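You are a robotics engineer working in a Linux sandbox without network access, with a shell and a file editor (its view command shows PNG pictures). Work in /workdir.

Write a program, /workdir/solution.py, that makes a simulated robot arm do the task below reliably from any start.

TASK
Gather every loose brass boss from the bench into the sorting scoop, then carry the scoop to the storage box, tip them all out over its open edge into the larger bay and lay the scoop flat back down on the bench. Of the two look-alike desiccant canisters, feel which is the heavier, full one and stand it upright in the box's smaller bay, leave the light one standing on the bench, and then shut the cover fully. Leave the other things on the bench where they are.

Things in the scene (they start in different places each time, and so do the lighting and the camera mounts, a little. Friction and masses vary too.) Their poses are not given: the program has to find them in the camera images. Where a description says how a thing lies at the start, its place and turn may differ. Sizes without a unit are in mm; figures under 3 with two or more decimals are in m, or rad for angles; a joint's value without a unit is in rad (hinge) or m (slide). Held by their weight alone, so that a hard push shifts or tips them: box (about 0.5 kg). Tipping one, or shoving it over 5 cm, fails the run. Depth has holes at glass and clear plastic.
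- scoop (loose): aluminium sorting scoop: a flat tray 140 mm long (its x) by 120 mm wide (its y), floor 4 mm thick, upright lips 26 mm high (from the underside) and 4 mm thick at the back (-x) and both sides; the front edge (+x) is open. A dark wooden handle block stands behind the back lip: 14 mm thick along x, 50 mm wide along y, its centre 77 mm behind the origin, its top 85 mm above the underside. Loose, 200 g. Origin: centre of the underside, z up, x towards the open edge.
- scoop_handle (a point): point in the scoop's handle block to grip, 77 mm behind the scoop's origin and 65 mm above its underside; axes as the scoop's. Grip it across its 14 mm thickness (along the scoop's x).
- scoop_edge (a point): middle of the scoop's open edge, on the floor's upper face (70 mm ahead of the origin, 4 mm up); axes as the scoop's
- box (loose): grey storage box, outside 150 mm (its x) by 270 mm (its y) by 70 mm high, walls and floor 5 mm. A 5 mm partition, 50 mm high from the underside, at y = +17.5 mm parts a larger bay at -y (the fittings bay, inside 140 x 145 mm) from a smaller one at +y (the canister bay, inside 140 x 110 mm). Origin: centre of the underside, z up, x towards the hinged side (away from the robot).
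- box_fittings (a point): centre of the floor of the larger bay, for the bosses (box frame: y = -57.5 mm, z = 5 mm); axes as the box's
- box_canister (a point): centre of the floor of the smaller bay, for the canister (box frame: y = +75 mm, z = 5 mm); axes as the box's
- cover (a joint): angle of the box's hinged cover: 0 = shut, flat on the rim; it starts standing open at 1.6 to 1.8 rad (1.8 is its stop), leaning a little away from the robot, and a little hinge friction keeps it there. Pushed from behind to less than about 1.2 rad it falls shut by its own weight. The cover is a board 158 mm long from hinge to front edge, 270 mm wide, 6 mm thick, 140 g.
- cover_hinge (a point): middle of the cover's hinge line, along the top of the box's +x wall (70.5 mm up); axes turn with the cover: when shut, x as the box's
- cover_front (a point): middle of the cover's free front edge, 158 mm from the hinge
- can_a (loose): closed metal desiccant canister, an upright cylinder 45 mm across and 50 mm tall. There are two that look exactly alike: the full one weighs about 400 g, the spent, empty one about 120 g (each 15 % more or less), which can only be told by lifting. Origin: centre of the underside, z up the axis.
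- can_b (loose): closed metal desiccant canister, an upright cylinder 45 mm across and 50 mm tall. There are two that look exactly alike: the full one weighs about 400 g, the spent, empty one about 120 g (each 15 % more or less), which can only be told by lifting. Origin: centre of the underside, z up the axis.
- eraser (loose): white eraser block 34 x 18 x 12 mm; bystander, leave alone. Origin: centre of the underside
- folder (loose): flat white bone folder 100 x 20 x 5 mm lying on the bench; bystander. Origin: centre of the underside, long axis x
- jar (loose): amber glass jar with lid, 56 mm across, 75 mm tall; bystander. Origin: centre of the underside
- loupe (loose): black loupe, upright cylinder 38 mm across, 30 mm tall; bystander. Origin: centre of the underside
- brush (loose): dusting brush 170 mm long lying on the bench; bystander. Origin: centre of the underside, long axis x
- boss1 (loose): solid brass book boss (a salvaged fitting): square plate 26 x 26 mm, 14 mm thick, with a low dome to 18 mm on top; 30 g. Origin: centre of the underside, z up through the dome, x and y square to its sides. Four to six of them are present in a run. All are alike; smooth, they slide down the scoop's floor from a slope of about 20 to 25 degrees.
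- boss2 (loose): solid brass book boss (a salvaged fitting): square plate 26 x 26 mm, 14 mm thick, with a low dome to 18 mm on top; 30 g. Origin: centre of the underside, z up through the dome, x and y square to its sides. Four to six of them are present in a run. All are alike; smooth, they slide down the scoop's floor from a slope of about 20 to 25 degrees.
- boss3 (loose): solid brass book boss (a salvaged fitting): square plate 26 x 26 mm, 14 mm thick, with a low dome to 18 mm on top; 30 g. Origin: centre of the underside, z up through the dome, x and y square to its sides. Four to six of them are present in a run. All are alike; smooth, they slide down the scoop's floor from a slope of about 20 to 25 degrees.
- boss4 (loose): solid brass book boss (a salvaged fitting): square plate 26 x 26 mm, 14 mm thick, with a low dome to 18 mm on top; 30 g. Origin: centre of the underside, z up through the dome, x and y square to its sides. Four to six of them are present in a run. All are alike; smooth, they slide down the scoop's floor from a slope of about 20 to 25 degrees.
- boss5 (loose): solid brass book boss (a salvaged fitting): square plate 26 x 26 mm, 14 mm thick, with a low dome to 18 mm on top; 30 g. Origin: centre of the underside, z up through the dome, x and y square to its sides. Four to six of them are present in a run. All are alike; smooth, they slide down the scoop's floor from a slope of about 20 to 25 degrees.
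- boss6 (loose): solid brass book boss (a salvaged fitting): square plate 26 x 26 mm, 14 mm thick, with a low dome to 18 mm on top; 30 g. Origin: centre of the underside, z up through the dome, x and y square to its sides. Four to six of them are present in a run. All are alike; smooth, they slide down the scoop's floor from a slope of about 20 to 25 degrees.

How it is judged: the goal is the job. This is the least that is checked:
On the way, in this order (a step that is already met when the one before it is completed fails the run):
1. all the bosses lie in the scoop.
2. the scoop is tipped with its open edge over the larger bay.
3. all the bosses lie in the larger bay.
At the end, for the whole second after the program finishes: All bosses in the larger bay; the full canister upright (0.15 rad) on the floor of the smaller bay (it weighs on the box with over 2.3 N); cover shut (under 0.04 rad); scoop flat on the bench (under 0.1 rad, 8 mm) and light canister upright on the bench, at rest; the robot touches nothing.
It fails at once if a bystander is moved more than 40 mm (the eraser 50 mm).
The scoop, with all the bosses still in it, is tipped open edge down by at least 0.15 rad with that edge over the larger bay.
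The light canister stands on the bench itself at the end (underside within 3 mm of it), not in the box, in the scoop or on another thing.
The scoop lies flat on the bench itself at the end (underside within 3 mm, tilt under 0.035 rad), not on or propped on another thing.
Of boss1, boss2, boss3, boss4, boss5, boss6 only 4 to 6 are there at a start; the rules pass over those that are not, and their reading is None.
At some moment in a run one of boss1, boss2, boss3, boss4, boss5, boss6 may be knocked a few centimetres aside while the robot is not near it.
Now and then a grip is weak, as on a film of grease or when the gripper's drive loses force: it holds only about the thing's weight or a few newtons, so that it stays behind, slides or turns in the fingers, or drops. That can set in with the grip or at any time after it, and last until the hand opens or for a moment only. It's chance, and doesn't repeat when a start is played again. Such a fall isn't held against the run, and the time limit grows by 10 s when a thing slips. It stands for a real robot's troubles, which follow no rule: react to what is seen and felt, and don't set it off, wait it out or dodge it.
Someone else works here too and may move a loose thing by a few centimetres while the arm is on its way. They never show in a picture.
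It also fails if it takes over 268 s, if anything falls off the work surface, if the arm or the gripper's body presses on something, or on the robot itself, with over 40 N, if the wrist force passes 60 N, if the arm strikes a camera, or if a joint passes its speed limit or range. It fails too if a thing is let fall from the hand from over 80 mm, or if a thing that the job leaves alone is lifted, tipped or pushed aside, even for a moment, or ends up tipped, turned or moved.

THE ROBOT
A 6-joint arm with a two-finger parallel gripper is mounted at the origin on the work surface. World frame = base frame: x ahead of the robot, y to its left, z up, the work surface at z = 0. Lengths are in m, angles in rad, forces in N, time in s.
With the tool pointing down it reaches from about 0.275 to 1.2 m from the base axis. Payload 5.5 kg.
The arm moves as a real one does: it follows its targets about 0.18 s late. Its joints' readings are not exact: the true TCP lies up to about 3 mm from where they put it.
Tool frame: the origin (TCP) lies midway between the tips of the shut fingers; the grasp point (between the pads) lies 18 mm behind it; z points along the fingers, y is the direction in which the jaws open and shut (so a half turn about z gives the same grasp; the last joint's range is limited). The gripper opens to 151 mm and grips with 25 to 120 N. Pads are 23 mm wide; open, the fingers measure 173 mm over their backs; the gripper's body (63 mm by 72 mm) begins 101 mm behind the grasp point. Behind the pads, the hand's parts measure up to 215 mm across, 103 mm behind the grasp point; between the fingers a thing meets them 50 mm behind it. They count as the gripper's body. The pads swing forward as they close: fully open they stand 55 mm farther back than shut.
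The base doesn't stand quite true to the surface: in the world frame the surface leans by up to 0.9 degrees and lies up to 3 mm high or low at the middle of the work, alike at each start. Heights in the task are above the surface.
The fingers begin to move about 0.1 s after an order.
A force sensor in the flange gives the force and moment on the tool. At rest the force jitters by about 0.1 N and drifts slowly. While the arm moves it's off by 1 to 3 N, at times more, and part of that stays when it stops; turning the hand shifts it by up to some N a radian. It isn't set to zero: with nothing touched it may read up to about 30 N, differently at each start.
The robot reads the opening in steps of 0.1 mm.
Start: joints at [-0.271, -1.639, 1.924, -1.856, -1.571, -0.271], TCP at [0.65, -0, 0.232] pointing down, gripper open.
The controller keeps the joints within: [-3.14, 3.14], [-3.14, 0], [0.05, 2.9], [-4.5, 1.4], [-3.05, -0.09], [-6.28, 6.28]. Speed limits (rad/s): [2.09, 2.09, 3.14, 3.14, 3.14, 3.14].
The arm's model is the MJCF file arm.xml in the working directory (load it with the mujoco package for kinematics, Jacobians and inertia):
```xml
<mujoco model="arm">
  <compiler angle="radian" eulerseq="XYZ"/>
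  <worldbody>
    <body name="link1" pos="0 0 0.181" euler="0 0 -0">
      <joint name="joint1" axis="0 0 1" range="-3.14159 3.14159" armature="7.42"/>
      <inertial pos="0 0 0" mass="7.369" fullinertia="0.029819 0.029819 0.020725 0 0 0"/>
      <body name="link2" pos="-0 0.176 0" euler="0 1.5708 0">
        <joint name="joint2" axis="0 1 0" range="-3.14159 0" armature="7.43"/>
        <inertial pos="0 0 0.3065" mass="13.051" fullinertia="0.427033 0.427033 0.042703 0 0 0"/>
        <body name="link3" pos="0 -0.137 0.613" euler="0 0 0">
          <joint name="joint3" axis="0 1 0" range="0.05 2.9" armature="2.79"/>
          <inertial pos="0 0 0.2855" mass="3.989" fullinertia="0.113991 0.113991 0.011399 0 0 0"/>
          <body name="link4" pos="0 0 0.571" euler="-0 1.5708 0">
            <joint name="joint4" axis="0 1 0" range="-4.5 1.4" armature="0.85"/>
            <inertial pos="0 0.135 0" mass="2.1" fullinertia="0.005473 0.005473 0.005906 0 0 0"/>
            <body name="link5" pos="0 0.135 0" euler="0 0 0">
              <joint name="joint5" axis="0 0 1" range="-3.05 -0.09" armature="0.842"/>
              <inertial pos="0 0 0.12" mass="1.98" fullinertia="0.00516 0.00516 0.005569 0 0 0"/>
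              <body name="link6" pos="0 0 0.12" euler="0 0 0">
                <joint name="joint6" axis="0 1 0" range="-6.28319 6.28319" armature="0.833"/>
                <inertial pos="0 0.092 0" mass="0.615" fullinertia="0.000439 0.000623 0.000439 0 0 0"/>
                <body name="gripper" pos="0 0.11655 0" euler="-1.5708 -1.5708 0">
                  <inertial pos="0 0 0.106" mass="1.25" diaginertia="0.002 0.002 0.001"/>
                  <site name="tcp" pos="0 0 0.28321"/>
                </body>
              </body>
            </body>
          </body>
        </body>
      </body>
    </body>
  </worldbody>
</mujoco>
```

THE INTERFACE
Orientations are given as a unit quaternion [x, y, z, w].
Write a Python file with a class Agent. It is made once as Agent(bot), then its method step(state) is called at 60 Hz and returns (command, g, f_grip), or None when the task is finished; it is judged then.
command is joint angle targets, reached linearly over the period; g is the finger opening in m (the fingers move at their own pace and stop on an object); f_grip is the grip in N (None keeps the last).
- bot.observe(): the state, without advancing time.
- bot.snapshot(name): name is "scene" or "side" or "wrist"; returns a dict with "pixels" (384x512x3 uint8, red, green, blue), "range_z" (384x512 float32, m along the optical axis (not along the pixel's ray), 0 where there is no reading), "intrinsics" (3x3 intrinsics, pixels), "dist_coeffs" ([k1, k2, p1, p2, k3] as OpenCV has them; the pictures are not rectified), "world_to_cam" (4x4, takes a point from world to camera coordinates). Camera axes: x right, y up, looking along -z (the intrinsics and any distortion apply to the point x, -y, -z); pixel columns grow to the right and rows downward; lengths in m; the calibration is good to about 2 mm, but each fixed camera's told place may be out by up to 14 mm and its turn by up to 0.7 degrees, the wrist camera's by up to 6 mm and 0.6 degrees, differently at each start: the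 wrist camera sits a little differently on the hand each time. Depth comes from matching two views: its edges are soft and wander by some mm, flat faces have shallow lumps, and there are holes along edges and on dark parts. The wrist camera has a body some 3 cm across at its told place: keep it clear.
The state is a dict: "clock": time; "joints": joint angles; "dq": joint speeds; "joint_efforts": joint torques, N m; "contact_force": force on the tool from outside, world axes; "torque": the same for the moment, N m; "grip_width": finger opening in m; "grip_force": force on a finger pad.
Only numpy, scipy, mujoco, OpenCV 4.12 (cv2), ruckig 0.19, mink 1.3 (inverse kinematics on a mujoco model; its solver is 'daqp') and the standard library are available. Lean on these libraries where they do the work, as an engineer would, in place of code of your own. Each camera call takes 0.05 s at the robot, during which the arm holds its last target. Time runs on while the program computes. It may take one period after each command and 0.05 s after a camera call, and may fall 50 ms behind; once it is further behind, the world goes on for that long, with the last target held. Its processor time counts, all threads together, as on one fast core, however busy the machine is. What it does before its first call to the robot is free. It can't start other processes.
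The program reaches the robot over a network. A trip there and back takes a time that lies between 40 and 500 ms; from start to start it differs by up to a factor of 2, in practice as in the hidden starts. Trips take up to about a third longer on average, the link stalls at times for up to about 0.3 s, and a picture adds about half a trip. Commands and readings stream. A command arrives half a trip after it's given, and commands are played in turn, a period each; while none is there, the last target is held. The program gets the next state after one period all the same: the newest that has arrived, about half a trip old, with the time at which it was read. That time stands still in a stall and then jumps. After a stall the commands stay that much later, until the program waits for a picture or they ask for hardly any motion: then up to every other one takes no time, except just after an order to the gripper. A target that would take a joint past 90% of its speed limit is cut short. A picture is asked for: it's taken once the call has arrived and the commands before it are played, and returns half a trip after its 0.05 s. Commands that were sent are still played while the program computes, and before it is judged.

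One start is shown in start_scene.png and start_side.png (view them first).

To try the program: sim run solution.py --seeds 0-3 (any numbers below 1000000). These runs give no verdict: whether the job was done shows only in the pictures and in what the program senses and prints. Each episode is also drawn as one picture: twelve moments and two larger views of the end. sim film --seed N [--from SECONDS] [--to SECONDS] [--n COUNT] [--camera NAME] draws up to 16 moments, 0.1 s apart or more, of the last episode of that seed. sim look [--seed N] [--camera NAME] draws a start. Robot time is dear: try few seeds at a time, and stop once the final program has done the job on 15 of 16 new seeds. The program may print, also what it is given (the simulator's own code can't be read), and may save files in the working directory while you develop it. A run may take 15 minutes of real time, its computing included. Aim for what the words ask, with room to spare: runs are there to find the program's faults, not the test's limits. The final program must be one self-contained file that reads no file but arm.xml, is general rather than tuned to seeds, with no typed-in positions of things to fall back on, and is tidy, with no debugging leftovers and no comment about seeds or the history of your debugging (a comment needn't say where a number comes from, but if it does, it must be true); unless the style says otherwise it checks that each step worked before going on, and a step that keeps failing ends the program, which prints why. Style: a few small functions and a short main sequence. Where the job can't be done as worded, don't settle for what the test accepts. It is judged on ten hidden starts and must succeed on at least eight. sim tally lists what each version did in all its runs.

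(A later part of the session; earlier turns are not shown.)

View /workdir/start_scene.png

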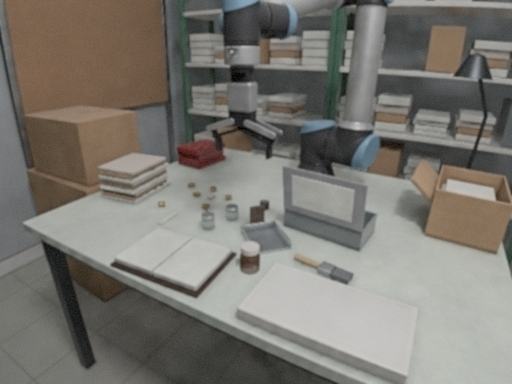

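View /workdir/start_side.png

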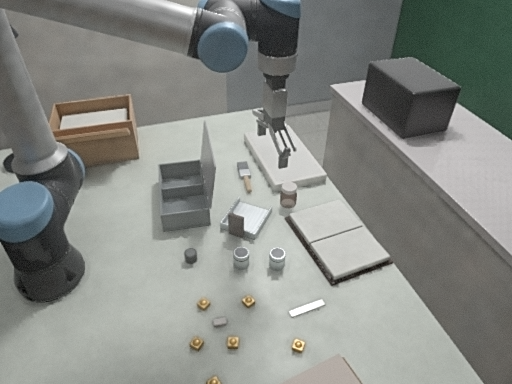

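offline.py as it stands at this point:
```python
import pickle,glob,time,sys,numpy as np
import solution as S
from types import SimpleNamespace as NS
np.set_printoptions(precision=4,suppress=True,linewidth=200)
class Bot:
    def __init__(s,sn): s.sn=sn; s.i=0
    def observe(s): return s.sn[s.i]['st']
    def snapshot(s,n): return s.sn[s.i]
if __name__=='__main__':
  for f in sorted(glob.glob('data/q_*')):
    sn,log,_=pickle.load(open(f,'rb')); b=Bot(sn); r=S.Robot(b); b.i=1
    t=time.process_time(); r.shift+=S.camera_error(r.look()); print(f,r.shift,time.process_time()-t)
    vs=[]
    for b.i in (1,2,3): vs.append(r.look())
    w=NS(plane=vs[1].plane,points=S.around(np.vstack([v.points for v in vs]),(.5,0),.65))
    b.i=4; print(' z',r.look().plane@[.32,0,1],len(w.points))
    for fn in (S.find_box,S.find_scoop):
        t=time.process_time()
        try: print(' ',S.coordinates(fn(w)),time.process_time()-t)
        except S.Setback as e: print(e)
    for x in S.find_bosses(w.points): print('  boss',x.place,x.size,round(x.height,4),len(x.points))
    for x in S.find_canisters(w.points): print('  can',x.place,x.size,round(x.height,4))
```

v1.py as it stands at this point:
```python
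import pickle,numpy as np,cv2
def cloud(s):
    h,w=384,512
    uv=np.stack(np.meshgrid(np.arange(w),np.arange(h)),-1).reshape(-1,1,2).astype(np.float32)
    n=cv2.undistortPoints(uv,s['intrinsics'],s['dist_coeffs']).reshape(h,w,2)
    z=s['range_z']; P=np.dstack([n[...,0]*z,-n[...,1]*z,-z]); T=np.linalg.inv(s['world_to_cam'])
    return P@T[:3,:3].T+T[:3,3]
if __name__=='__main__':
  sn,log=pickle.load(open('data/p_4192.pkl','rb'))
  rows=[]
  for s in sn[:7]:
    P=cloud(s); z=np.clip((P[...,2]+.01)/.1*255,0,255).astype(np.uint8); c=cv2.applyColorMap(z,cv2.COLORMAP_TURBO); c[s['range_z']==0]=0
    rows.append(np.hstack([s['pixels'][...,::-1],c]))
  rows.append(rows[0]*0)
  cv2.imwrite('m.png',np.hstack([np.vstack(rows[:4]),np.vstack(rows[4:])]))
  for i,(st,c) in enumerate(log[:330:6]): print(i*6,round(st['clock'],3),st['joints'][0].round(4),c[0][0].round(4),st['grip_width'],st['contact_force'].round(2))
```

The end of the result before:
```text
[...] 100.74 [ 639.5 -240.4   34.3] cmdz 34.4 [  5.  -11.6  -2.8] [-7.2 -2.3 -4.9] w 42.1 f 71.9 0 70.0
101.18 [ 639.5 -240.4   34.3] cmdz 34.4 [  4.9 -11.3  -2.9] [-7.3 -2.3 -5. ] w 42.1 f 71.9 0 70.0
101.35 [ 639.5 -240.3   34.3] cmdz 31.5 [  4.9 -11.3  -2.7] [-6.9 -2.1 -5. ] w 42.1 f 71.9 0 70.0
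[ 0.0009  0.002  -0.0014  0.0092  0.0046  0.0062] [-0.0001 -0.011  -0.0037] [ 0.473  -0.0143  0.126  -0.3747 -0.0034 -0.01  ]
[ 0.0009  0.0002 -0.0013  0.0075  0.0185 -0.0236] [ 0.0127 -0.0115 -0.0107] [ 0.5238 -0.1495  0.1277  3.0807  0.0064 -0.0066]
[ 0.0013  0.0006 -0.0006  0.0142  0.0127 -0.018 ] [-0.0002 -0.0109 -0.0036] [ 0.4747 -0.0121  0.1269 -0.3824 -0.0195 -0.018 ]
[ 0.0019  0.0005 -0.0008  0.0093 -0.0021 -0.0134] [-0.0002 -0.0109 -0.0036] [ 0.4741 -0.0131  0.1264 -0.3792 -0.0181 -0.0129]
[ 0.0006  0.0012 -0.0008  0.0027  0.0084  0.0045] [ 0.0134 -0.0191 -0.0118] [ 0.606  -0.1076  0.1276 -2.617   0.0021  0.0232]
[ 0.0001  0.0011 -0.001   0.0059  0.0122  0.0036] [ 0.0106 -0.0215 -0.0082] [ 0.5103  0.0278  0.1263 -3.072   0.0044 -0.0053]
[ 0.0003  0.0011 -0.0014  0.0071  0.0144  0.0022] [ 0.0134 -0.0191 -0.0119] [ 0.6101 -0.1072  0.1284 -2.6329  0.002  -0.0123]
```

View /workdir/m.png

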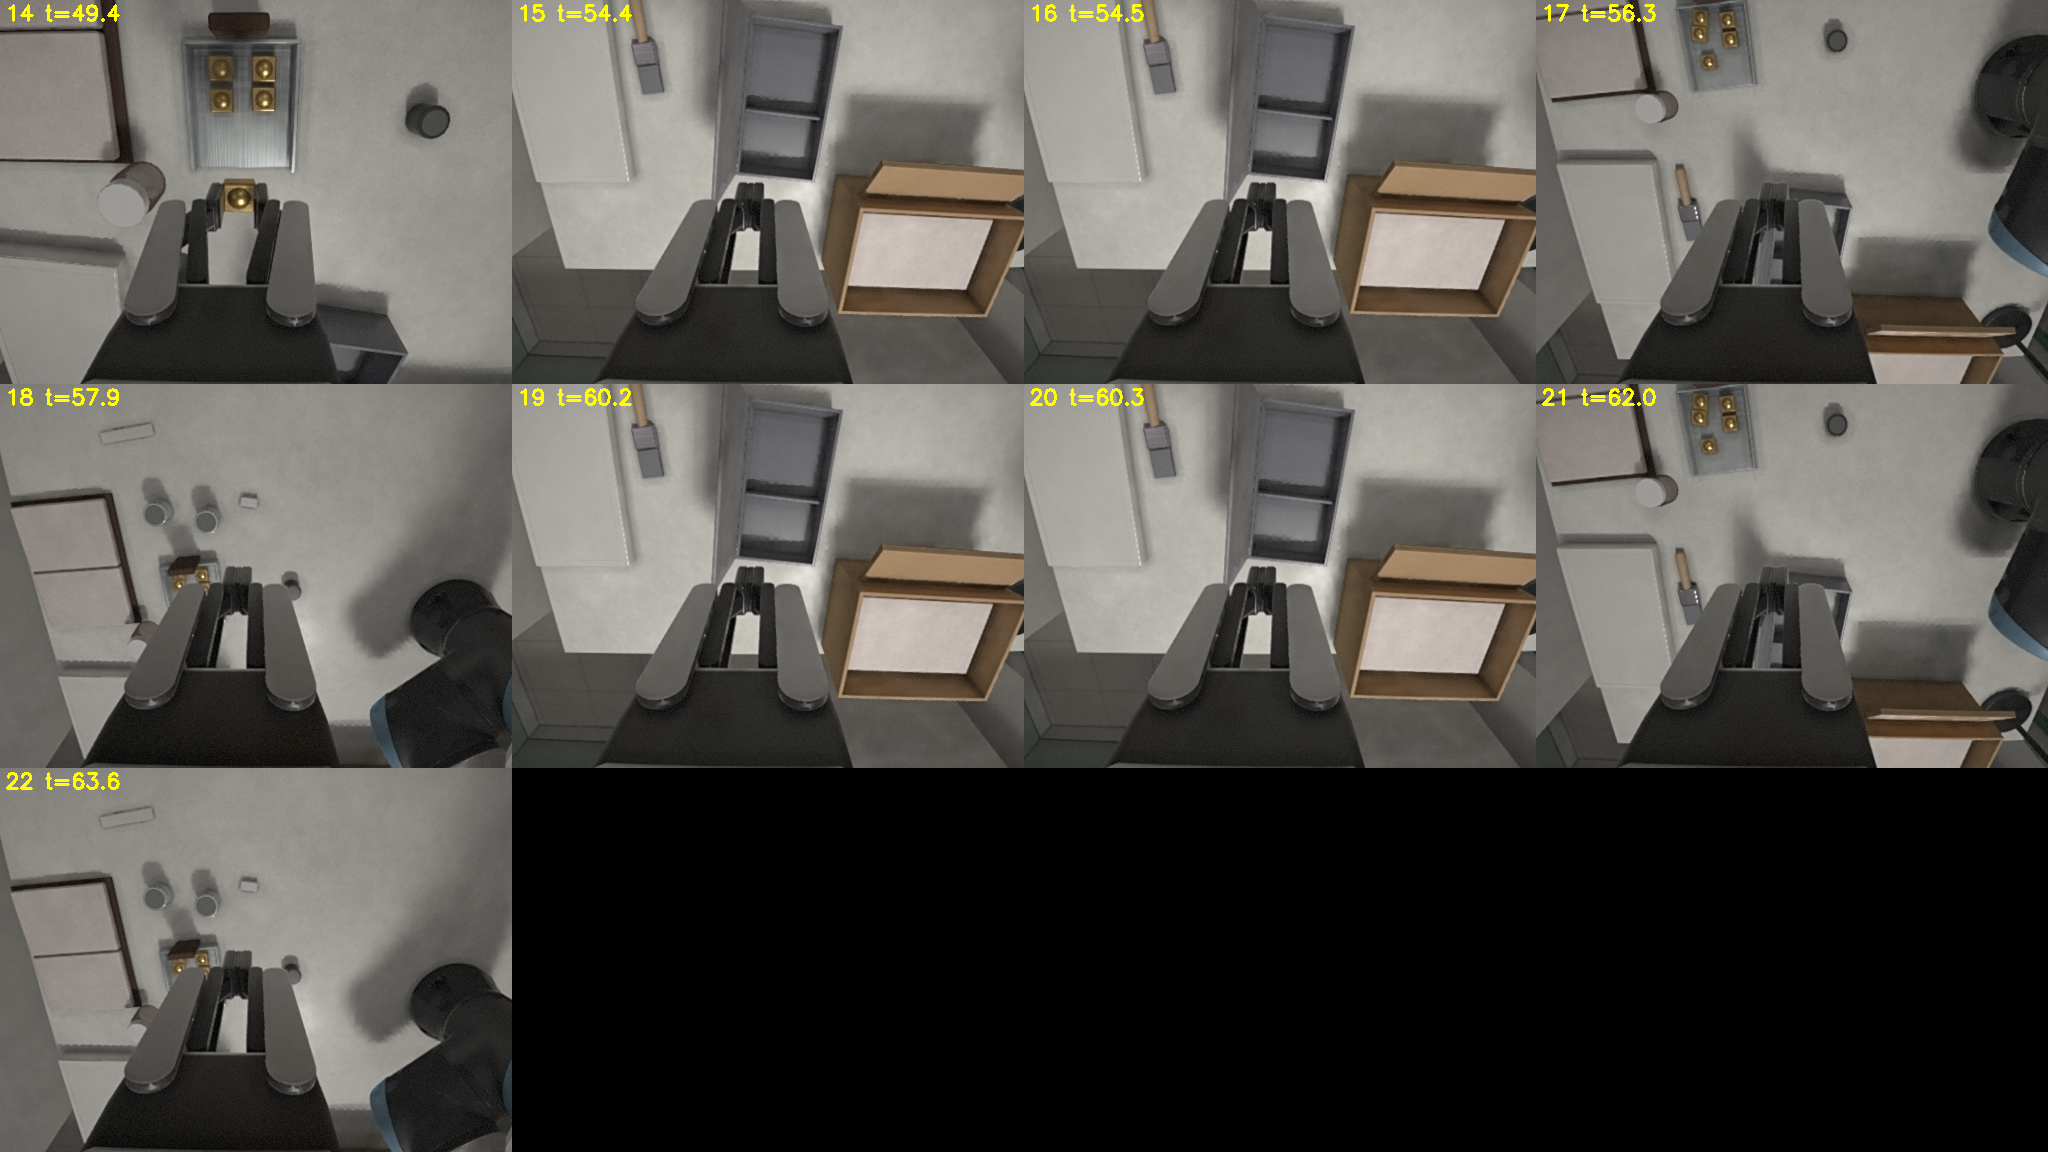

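```bash
cd /workdir; cat > v9.py <<'E'
from offline import *
from v1 import cloud
import cv2
np.set_printoptions(precision=0)
for f in sorted(glob.glob('data/r_*')):
  sn,log,ev,sh=pickle.load(open(f,'rb')); b=Bot(sn); r=S.Robot(b); r.shift=sh; vs=[]
  for b.i in (2,3,4): vs.append(r.look())
  w=NS(plane=vs[1].plane,points=np.vstack([v.points for v in vs])); sc=S.find_scoop(w)
  A=[]
  for s in sn[2:5]:
    P=cloud(s); px=s['pixels'].astype(np.float32); m=(abs(P[...,2])<.012)&(s['range_z']>0); g=np.median(px[m],0); px=np.clip(px*g.mean()/g,0,255).astype(np.uint8)
    A.append(np.c_[P[s['range_z']>0],cv2.cvtColor(px,cv2.COLOR_RGB2HSV)[s['range_z']>0]])
  A=np.vstack(A); q=lambda m:np.percentile(A[m,3:],[5,50,95],axis=0).T.ravel()
  print(f,g)
  z=A[:,2]-A[:,:2]@w.plane[:2]-w.plane[2]
  print(' handle',q(S.within(S.SCOOP[4:],sc,A,.002)&(z>.03)))
  print(' boss  ',q((z>.011)&(z<.022)&(A[:,0]>.3)&(A[:,0]<.66)&(A[:,1]>-.48)&(A[:,1]<-.2)&(A[:,4]>35)))
  print(' brush ',q((z>.008)&(z<.022)&(A[:,0]>.5)&(A[:,0]<.71)&(A[:,1]>.15)&(A[:,1]<.45)&(A[:,4]>35)))
  print(' scoop ',q(S.within(S.SCOOP[2:4],sc,A,.002)))
E
python v9.py
```

```text
data/r_1252.pkl [151. 148. 147.]
 handle [ 9. 11. 13. 14. 31. 37. 73. 81. 99.]
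 boss   [ 16.  16.  17.  59.  85.  99.  90. 101. 133.]
 brush  [ 15.  16.  17.  44.  68.  85.  75.  97. 108.]
 scoop  [ 45.  80.  90.   2.   6.   9.  83. 127. 180.]
data/r_1424.pkl [142. 140. 134.]
 handle [ 5.  9. 12. 15. 53. 76. 40. 58. 88.]
 boss   [ 18.  19.  20.  72. 124. 162.  80. 108. 201.]
 brush  [ 15.  16.  17.  45.  65.  74. 105. 132. 149.]
 scoop  [ 96. 102. 107.   7.  13.  20.  84. 109. 137.]
data/r_2140.pkl [132. 132. 126.]
 handle [  0.   8.  12.  13.  68.  91.  45.  72. 105.]
 boss   [ 18.  19.  20.  55.  92. 141.  78. 103. 169.]
 brush  [ 14.  15.  16.  40.  66.  75.  78. 134. 153.]
 scoop  [105. 111. 120.   5.  13.  19.  61. 108. 161.]
data/r_3827.pkl [134. 131. 125.]
 handle [  0.   6. 170.  10.  42.  61.  41.  54.  88.]
 boss   [ 18.  19.  19.  59.  94. 139.  76. 100. 144.]
 brush  [ 13.  15.  16.  39.  67.  79.  59. 110. 165.]
 scoop  [105. 113. 120.   4.  11.  16.  56. 114. 150.]
data/r_3872.pkl [152. 148. 145.]
 handle [  6.  10.  13.   9.  32.  56.  61.  78. 112.]
 boss   [ 19.  20.  20.  55.  92. 154.  80. 110. 152.]
 brush  [ 14.  15.  16.  39.  65.  80.  85. 107. 143.]
 scoop  [ 90. 105. 120.   2.   6.  10.  84. 111. 144.]
data/r_4055.pkl [137. 135. 128.]
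 handle [  7.   9.  11.  49.  76. 108.  35.  50.  67.]
 boss   [ 17.  18.  19.  66.  97. 141.  93. 122. 172.]
 brush  [11. 13. 14. 44. 71. 84. 49. 75. 85.]
 scoop  [120. 126. 150.   3.   9.  12.  91. 122. 150.]
data/r_484.pkl [147. 145. 143.]
 handle [ 8. 10. 12. 14. 40. 62. 56. 67. 94.]
 boss   [ 18.  18.  19.  80. 119. 145.  96. 123. 187.]
 brush  [ 15.  16.  17.  47.  70.  79.  89. 154. 182.]
 scoop  [ 60. 100. 105.   3.   7.  12.  64.  93. 133.]
data/r_9554.pkl [151. 145. 144.]
 handle [  0.   8. 120.   4.  48.  61.  72.  81. 118.]
 boss   [ 18.  19.  20.  70. 107. 134.  90. 117. 185.]
 brush  [ 16.  17.  18.  49.  65.  72. 101. 131. 153.]
 scoop  [103. 120. 135.   3.   6.   9.  85. 144. 229.]
```

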